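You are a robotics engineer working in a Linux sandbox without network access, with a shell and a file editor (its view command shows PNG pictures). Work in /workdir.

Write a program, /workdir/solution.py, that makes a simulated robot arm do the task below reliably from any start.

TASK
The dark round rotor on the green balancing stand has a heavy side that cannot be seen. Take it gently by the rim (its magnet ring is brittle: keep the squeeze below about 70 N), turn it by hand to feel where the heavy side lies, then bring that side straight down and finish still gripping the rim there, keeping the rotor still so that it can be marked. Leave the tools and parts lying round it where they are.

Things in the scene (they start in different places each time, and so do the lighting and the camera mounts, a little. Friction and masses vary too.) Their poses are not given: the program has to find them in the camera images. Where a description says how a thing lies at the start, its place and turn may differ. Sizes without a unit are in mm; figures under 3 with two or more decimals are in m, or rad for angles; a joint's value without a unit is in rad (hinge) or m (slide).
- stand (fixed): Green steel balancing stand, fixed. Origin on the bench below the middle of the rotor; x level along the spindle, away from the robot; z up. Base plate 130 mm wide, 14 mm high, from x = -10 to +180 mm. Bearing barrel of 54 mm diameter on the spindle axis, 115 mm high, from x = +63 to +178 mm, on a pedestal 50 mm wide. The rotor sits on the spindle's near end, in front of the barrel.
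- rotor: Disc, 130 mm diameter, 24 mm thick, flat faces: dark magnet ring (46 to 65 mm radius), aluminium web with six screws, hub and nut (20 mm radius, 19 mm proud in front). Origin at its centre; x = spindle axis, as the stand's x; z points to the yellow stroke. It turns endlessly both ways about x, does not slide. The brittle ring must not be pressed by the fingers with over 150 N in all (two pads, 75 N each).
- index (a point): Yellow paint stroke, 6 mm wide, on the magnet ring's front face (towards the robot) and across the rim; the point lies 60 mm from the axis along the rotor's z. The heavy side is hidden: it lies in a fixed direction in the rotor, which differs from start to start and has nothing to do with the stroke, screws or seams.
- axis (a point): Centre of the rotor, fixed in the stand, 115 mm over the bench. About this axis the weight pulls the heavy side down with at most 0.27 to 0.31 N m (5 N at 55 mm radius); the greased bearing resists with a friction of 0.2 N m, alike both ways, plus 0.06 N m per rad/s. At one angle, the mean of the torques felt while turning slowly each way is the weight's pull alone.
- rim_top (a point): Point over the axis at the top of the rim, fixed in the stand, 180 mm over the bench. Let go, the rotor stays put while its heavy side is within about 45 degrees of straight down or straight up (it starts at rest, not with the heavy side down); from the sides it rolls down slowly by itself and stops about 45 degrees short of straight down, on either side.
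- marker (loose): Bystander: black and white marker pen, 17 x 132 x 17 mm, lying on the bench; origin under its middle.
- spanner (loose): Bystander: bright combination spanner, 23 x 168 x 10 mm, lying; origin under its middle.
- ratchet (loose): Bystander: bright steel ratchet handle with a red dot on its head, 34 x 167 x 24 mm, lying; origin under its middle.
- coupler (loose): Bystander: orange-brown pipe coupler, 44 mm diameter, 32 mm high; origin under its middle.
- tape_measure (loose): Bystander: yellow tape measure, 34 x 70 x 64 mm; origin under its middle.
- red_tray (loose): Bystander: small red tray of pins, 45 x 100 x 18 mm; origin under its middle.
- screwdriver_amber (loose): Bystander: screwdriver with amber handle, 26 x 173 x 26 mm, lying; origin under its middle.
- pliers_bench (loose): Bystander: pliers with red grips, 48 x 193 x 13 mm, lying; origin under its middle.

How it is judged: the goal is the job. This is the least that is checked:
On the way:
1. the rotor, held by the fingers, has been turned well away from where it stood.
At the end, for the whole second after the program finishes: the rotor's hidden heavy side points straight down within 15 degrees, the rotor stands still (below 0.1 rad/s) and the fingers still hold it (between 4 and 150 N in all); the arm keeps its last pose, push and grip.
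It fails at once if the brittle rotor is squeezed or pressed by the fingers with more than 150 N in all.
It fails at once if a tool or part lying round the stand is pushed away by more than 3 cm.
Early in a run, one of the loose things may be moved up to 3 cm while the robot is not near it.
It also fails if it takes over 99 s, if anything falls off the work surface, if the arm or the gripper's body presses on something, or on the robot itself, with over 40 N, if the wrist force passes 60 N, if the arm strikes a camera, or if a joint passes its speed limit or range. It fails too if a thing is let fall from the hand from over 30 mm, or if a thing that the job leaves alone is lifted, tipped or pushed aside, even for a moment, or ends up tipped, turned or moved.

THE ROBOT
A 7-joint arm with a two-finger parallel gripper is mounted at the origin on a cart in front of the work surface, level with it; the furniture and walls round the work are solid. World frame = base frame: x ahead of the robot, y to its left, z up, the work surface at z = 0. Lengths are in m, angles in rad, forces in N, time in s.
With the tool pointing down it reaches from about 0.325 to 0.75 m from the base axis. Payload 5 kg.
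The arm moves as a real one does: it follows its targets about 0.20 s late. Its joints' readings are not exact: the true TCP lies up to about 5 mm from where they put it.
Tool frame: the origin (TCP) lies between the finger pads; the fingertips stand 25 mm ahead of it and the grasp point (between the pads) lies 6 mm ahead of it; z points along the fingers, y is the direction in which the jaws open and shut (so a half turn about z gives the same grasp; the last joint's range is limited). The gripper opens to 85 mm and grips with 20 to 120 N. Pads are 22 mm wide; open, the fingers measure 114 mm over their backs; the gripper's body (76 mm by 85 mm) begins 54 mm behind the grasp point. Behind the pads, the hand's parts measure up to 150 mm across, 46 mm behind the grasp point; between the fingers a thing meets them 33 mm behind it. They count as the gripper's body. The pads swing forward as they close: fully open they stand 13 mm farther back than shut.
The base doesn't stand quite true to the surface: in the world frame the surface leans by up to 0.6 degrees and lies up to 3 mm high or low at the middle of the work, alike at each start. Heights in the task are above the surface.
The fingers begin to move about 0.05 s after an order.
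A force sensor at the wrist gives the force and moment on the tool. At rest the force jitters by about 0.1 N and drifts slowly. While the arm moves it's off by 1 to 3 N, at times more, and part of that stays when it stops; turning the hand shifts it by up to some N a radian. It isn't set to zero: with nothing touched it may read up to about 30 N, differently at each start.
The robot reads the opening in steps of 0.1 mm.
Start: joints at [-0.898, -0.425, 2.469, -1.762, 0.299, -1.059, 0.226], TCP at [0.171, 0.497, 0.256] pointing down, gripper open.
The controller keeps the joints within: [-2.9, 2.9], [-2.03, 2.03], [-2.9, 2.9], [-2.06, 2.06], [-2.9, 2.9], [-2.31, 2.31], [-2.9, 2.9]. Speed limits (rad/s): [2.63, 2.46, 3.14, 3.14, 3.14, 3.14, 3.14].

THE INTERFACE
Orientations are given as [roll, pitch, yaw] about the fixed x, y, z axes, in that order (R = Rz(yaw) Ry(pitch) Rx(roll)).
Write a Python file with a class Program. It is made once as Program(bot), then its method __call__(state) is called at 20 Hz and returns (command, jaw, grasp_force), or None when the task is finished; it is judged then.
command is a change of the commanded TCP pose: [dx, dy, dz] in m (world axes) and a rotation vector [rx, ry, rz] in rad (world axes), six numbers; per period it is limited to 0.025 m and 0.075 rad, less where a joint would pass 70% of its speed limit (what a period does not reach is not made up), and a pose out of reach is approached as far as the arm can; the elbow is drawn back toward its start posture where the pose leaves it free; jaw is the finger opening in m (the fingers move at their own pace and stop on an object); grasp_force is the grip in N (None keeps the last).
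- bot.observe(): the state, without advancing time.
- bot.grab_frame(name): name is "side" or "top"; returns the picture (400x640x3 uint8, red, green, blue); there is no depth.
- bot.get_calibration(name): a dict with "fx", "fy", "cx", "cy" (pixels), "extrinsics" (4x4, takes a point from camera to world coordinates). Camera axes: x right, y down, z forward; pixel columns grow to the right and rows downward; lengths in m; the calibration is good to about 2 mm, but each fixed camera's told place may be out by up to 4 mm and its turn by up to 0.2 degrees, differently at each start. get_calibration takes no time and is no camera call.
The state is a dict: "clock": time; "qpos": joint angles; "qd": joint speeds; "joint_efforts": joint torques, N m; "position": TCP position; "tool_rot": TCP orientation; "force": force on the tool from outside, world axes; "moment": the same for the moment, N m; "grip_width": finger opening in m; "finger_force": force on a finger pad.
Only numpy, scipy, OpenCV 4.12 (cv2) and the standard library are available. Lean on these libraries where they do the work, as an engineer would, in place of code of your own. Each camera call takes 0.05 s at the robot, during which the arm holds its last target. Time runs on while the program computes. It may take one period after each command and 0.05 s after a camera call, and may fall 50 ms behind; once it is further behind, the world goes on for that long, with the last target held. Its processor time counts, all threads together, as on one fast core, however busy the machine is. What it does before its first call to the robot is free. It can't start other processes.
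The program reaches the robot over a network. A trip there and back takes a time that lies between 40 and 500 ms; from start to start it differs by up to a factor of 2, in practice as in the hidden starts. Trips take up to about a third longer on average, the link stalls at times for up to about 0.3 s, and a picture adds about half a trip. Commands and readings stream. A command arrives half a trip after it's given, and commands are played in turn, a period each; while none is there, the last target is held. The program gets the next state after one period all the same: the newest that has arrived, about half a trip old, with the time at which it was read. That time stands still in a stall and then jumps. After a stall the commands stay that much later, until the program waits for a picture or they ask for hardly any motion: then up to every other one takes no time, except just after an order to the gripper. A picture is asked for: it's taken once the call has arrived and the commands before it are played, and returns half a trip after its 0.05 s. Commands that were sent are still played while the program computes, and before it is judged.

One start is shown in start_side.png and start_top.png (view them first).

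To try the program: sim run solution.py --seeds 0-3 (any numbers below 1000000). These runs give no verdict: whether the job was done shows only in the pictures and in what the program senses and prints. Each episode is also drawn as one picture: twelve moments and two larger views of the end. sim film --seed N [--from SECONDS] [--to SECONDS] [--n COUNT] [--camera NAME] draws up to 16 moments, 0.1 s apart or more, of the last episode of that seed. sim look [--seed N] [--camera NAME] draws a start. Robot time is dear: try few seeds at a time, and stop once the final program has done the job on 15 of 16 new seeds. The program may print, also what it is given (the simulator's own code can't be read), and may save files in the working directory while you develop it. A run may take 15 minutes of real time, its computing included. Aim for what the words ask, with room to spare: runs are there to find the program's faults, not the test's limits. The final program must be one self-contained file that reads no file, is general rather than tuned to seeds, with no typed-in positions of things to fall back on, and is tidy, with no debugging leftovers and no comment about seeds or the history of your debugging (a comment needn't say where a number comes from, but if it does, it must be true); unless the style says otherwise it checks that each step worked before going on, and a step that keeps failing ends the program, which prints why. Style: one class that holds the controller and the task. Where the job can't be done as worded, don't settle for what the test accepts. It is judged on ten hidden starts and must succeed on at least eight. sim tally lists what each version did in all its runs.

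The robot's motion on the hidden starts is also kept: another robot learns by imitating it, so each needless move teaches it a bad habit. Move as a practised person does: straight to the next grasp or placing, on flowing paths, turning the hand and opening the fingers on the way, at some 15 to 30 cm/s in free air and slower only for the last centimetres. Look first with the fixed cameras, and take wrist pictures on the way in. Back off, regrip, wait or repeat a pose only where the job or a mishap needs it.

View /workdir/start_side.png

View /workdir/start_top.png

```bash
cd /workdir; ls -la; sim --help; sim run --help; sim look --help; sim film --help; nproc; python3 -V
```

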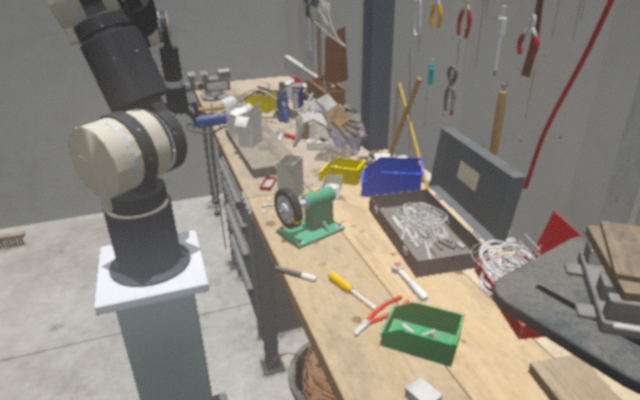

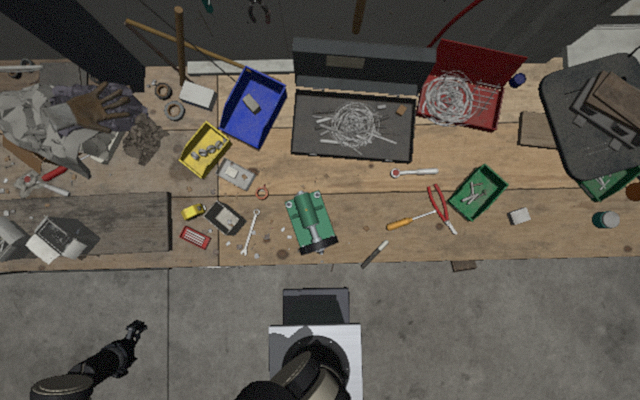

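```text
total 836
drwxr-xr-x  3 agent agent   4096 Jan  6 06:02 .
drwxr-xr-x 23 root  root    4096 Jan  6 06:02 ..
drwxr-xr-x  2 agent agent   4096 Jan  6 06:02 pics
-rw-r--r--  1 agent agent 381580 Jan  1  1970 start_side.png
-rw-r--r--  1 agent agent 458296 Jan  1  1970 start_top.png
usage: sim [-h] {run,look,film,tally} ...

positional arguments:
  {run,look,film,tally}

options:
  -h, --help            show this help message and exit
usage: sim run [-h] [--seeds SEEDS] [--film] program

positional arguments:
  program

options:
  -h, --help     show this help message and exit
  --seeds SEEDS
  --film
usage: sim look [-h] [--seed SEED] [--camera CAMERA]

options:
  -h, --help       show this help message and exit
  --seed SEED
  --camera CAMERA
usage: sim film [-h] [--seed SEED] [--from START] [--to STOP] [--n N]
                [--camera CAMERA]

options:
  -h, --help       show this help message and exit
  --seed SEED
  --from START
  --to STOP
  --n N
  --camera CAMERA
4
Python 3.13.15
```

```bash
cd /workdir; mkdir -p dev data; cat > dev/probe.py <<'E'
import numpy as np, cv2, time, pickle, os
class Program:
    def __init__(s, bot):
        s.bot=bot; s.n=0
        st=bot.observe(); print(st)
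        d={'state':st}
        for c in ('top','side'):
            d[c+'_cal']=bot.get_calibration(c); 
            d[c]=bot.grab_frame(c); print(bot.observe()['clock'])
        print(d['top_cal'],d['side_cal'])
        k=len(os.listdir('/workdir/data'))
        pickle.dump(d,open('/workdir/data/s%03d_%d.pkl'%(k,os.getpid()),'wb'))
    def __call__(s,st):
        return None
E
sim run dev/probe.py --seeds 0-3; ls data pics; sim look --seed 5; sim tally
```

```text
seed 0: ran (1.62 s)
  peaks (forces smoothed over 0.04 s; joint_speed as a share of its limit): {'wrist_N': 0.06, 'joint_speed': 0.0}
  printed:
    {'clock': 0.0, 'qpos': array([-0.89840152, -0.42488582,  2.46956612, -1.76234151,  0.29894832,
           -1.0587217 ,  0.22581942]), 'qd': array([-1.43246323e-03, -6.36353317e-04, -1.06135750e-03,  6.39599829e-05,
            6.27645424e-04,  2.49345147e-03,  2.35707002e-04]), 'joint_efforts': array([-3.05137282e-01,  6.05263482e+01, -1.44138935e+01,  2.71541504e+01,
           -1.86121796e+00,  2.40196076e-02,  3.74736644e-03]), 'position': array([0.17044899, 0.49648027, 0.25625936]), 'tool_rot': array([-3.14155070e+00,  1.83191582e-04,  1.24004722e+00]), 'force': array([  9.55038574,  18.65410271, -31.26464732]), 'moment': array([ 0.45277475, -0.57696982, -0.20926844]), 'finger_force': 0.0, 'grip_width': 0.08536500000000001}
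    0.1167
    0.2667
    {'fx': 413.03181524462343, 'fy': 413.03181524462343, 'cx': 318.0830721348604, 'cy': 204.08548513453513, 'extrinsics': array([[ 0.00411851, -0.99749591,  0.07060415,  0.46967506],
           [-0.99997476, -0.00451691, -0.00548402, -0.01030504],
           [ 0.0057892 , -0.07057978, -0.99748934,  1.43523176],
           [ 0.        ,  0.        ,  0.        ,  1.        ]])} {'fx': 480.0715338346514, 'fy': 480.0715338346514, 'cx': 321.04532227669256, 'cy': 203.13352727637277, 'extrinsics': array([[ 0.92825389, -0.18691418,  0.32157084,  0.06460992],
           [-0.37130053, -0.41470434,  0.83075642, -1.2886881 ],
           [-0.02192333, -0.8905523 , -0.45435225,  0.80744397],
           [ 0.        ,  0.        ,  0.        ,  1.        ]])}
seed 1: ran (1.67 s)
  peaks (forces smoothed over 0.04 s; joint_speed as a share of its limit): {'wrist_N': 0.06, 'joint_speed': 0.0}
  printed:
    {'clock': 0.0, 'qpos': array([-0.89838907, -0.42487441,  2.46954875, -1.7623539 ,  0.29895183,
           -1.05868877,  0.2257948 ]), 'qd': array([-0.0012233 , -0.00010516,  0.00166757,  0.00130135,  0.00080719,
            0.00140774,  0.00064549]), 'joint_efforts': array([-3.04591929e-01,  6.05304062e+01, -1.44119427e+01,  2.71589809e+01,
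           -1.85760320e+00,  2.55781410e-02,  3.68383001e-03]), 'position': array([0.17045073, 0.4964874 , 0.25626136]), 'tool_rot': array([-3.14153895e+00,  1.50748615e-04,  1.24006356e+00]), 'force': array([  2.86030691, -17.57084422,  -8.05627444]), 'moment': array([-0.19224365,  0.04960827, -0.20481632]), 'finger_force': 0.0, 'grip_width': 0.08536500000000001}
    0.1333
    0.325
    {'fx': 413.03181524462343, 'fy': 413.03181524462343, 'cx': 318.0830721348604, 'cy': 204.08548513453513, 'extrinsics': array([[-0.01933556, -0.99876109,  0.04585206,  0.47191313],
           [-0.99975232,  0.01880858, -0.01189663, -0.02176224],
           [ 0.01101948, -0.04607073, -0.9988774 ,  1.43237319],
           [ 0.        ,  0.        ,  0.        ,  1.        ]])} {'fx': 480.0715338346514, 'fy': 480.0715338346514, 'cx': 321.04532227669256, 'cy': 203.13352727637277, 'extrinsics': array([[ 0.93336088, -0.18162195,  0.30959803,  0.08222973],
           [-0.35875988, -0.44476656,  0.82065465, -1.28339589],
           [-0.01135004, -0.8770383 , -0.48028638,  0.83031341],
           [ 0.        ,  0.        ,  0.        ,  1.        ]])}
seed 2: ran (1.76 s)
  peaks (forces smoothed over 0.04 s; joint_speed as a share of its limit): {'wrist_N': 0.06, 'joint_speed': 0.0}
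  printed:
    {'clock': 0.0, 'qpos': array([-0.89837231, -0.42487398,  2.46955676, -1.76234267,  0.29893829,
           -1.05867877,  0.2258031 ]), 'qd': array([ 0.00088952,  0.00046553,  0.00098041, -0.00097881,  0.00063062,
            0.00067791,  0.00020335]), 'joint_efforts': array([-3.05210489e-01,  6.05266814e+01, -1.44180076e+01,  2.71541061e+01,
           -1.86010625e+00,  2.42950142e-02, -6.41937616e-04]), 'position': array([0.1704424 , 0.49650004, 0.25626427]), 'tool_rot': array([-3.14154210e+00,  1.30820289e-04,  1.24008884e+00]), 'force': array([ -0.71139109,  -6.87042649, -26.77388177]), 'moment': array([ 0.22843086,  0.37559452, -0.10470941]), 'finger_force': 0.0, 'grip_width': 0.08536500000000001}
    0.2333
    0.4167
    {'fx': 413.03181524462343, 'fy': 413.03181524462343, 'cx': 318.0830721348604, 'cy': 204.08548513453513, 'extrinsics': array([[-2.90932444e-02, -9.97333087e-01,  6.69350202e-02,
             4.56540395e-01],
           [-9.99576659e-01,  2.90475675e-02, -1.65575281e-03,
            -2.82224089e-02],
           [-2.92962460e-04, -6.69548551e-02, -9.97755963e-01,
             1.45909683e+00],
           [ 0.00000000e+00,  0.00000000e+00,  0.00000000e+00,
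             1.00000000e+00]])} {'fx': 480.0715338346514, 'fy': 480.0715338346514, 'cx': 321.04532227669256, 'cy': 203.13352727637277, 'extrinsics': array([[ 0.93301735, -0.17800389,  0.31271912,  0.08673407],
           [-0.3593173 , -0.41445249,  0.83613409, -1.28970193],
           [-0.01922791, -0.89249299, -0.45065124,  0.82505384],
           [ 0.        ,  0.        ,  0.        ,  1.        ]])}
seed 3: ran (1.59 s)
  peaks (forces smoothed over 0.04 s; joint_speed as a share of its limit): {'wrist_N': 0.06, 'joint_speed': 0.0}
  printed:
    {'clock': 0.0, 'qpos': array([-0.89838439, -0.42487622,  2.46954432, -1.76234408,  0.29896859,
           -1.05869533,  0.22580703]), 'qd': array([ 1.42899670e-04,  7.47830194e-04, -1.59039012e-04, -6.45777963e-04,
           -6.23549132e-05, -5.48276669e-04,  1.68225006e-05]), 'joint_efforts': array([-3.01090622e-01,  6.05284143e+01, -1.44158890e+01,  2.71504002e+01,
           -1.86021174e+00,  2.66503446e-02,  4.53073952e-03]), 'position': array([0.1704441 , 0.49649066, 0.25626313]), 'tool_rot': array([-3.14152521e+00,  1.51027529e-04,  1.24004629e+00]), 'force': array([ 8.74018637, -0.15837593,  0.57552258]), 'moment': array([-0.0019388 , -0.1194178 , -0.07188415]), 'finger_force': 0.0, 'grip_width': 0.08536500000000001}
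    0.1167
    0.2583
    {'fx': 413.03181524462343, 'fy': 413.03181524462343, 'cx': 318.0830721348604, 'cy': 204.08548513453513, 'extrinsics': array([[-1.25949668e-02, -9.98477999e-01,  5.36940642e-02,
             4.72004323e-01],
           [-9.99920639e-01,  1.25921439e-02, -3.90892562e-04,
            -2.87920198e-02],
           [-2.85825760e-04, -5.36947263e-02, -9.98557357e-01,
             1.45437492e+00],
           [ 0.00000000e+00,  0.00000000e+00,  0.00000000e+00,
             1.00000000e+00]])} {'fx': 480.0715338346514, 'fy': 480.0715338346514, 'cx': 321.04532227669256, 'cy': 203.13352727637277, 'extrinsics': array([[ 0.93584949, -0.14324421,  0.32197333,  0.06432578],
           [-0.35159498, -0.44125655,  0.82563529, -1.29306627],
           [ 0.02380537, -0.88587457, -0.46331366,  0.82150585],
           [ 0.        ,  0.        ,  0.        ,  1.        ]])}
4 run
data:
s000_891.pkl
s001_890.pkl
s002_887.pkl
s003_888.pkl

pics:
picture: /workdir/pics/look_1.png
version 1, dev/probe.py: 4 runs, on seeds 0-3; peak wrist force 0 N, highest fall 0 mm, largest shift of a thing to be left alone 0 mm
The program as it stands hasn't run.
```

```bash
cd /workdir; cat > dev/crop.py <<'E'
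import pickle,glob,cv2,numpy as np,sys
def proj(cal,p):
    T=np.linalg.inv(cal['extrinsics']); q=T[:3,:3]@p+T[:3,3]
    return np.array([cal['fx']*q[0]/q[2]+cal['cx'],cal['fy']*q[1]/q[2]+cal['cy']])
rows=[]
for f in sorted(glob.glob('data/*.pkl'))[:4]:
    d=pickle.load(open(f,'rb')); r=[]
    for c in ('top','side'):
        u=proj(d[c+'_cal'],np.array([.53,0,.07])).astype(int)
        r.append(cv2.resize(d[c][u[1]-60:u[1]+60,u[0]-60:u[0]+60,::-1],None,fx=4,fy=4,interpolation=cv2.INTER_CUBIC))
    rows.append(np.vstack(r))
cv2.imwrite('pics/crop.png',np.hstack(rows))
E
python3 dev/crop.py; ls pics
```

View /workdir/pics/crop.png

View /workdir/pics/look_1.png

```text
crop.png
look_1.png
```

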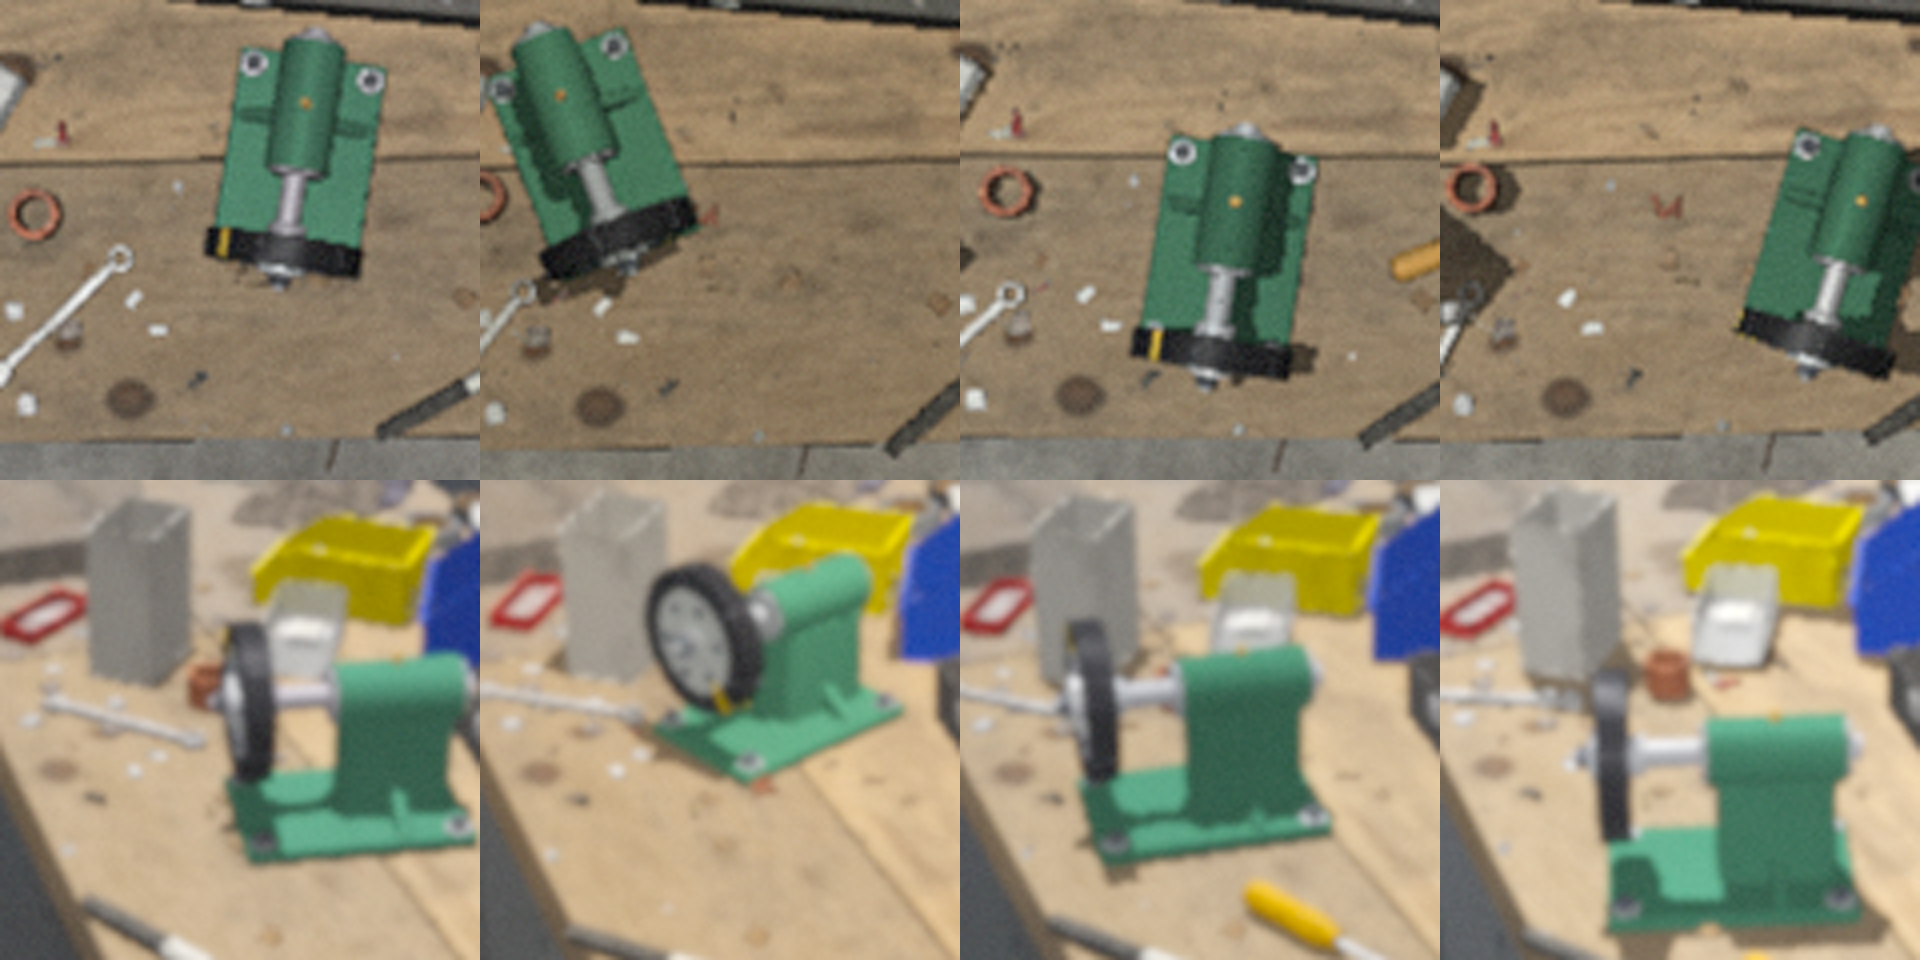

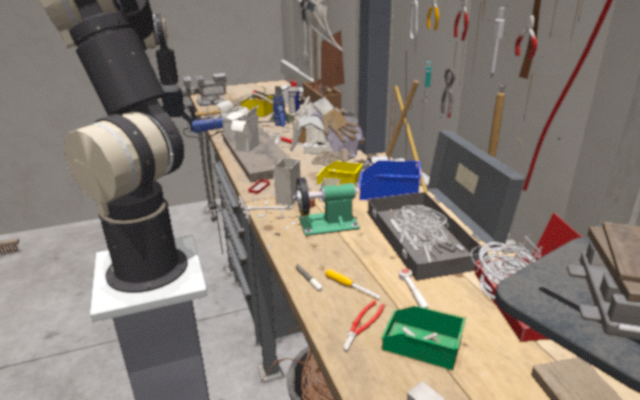

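```bash
cd /workdir; cat > dev/crop2.py <<'E'
import pickle,glob,cv2,numpy as np,sys
exec(open('dev/crop.py').read().split('rows=[]')[0])
rows=[]
for f in sorted(glob.glob('data/s*.pkl'))[:4]:
    d=pickle.load(open(f,'rb')); r=[]
    for c in ('top','side'):
        u=proj(d[c+'_cal'],np.array([.53,0,.07])).astype(int)
        im=d[c][u[1]-60:u[1]+60,u[0]-70:u[0]+70].astype(float)
        g=(im[...,1]-im[...,0])/(im[...,1]+im[...,0]+10)
        v=im.max(2)
        print(c,np.percentile(g,[5,25,50,75,85,90,95,99]).round(2),np.percentile(v,[.5,1,2,3,5,10,50]))
        r.append(cv2.resize(np.dstack([np.clip(1-v/100,0,1),np.clip(g*3,0,1),np.clip(-g*2,0,1)])*255,None,fx=3,fy=3,interpolation=cv2.INTER_NEAREST))
    rows.append(np.vstack(r))
cv2.imwrite('pics/crop.png',np.hstack(rows))
E
python3 dev/crop2.py
```

View /workdir/pics/crop.png

```text
top [-0.08 -0.07 -0.06 -0.02 -0.    0.02  0.23  0.25] [ 32.    37.99  53.98  68.    86.   106.   141.  ]
side [-0.07 -0.06 -0.04 -0.01  0.11  0.24  0.26  0.28] [ 58.  68.  72.  74.  76.  92. 169.]
top [-0.09 -0.08 -0.07 -0.03 -0.    0.04  0.23  0.25] [ 27.  31.  41.  53.  66.  93. 135.]
side [-0.08 -0.07 -0.05 -0.01  0.02  0.24  0.26  0.32] [ 56.  63.  76.  80.  88. 101. 184.]
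top [-0.08 -0.07 -0.06 -0.02  0.    0.04  0.24  0.26] [ 34.  40.  49.  55.  68.  95. 144.]
side [-0.07 -0.06 -0.04  0.    0.18  0.26  0.28  0.3 ] [ 59.  76.  80.  82.  85.  94. 172.]
top [-0.08 -0.07 -0.07 -0.02 -0.    0.03  0.24  0.26] [ 28.  36.  46.  53.  60.  74. 147.]
side [-0.07 -0.05 -0.03  0.01  0.24  0.27  0.28  0.31] [ 71.995  79.     85.     91.     98.    104.    180.5  ]
[ WARN:0@0.419] global loadsave.cpp:1063 imwrite_ Unsupported depth image for selected encoder is fallbacked to CV_8U.
```

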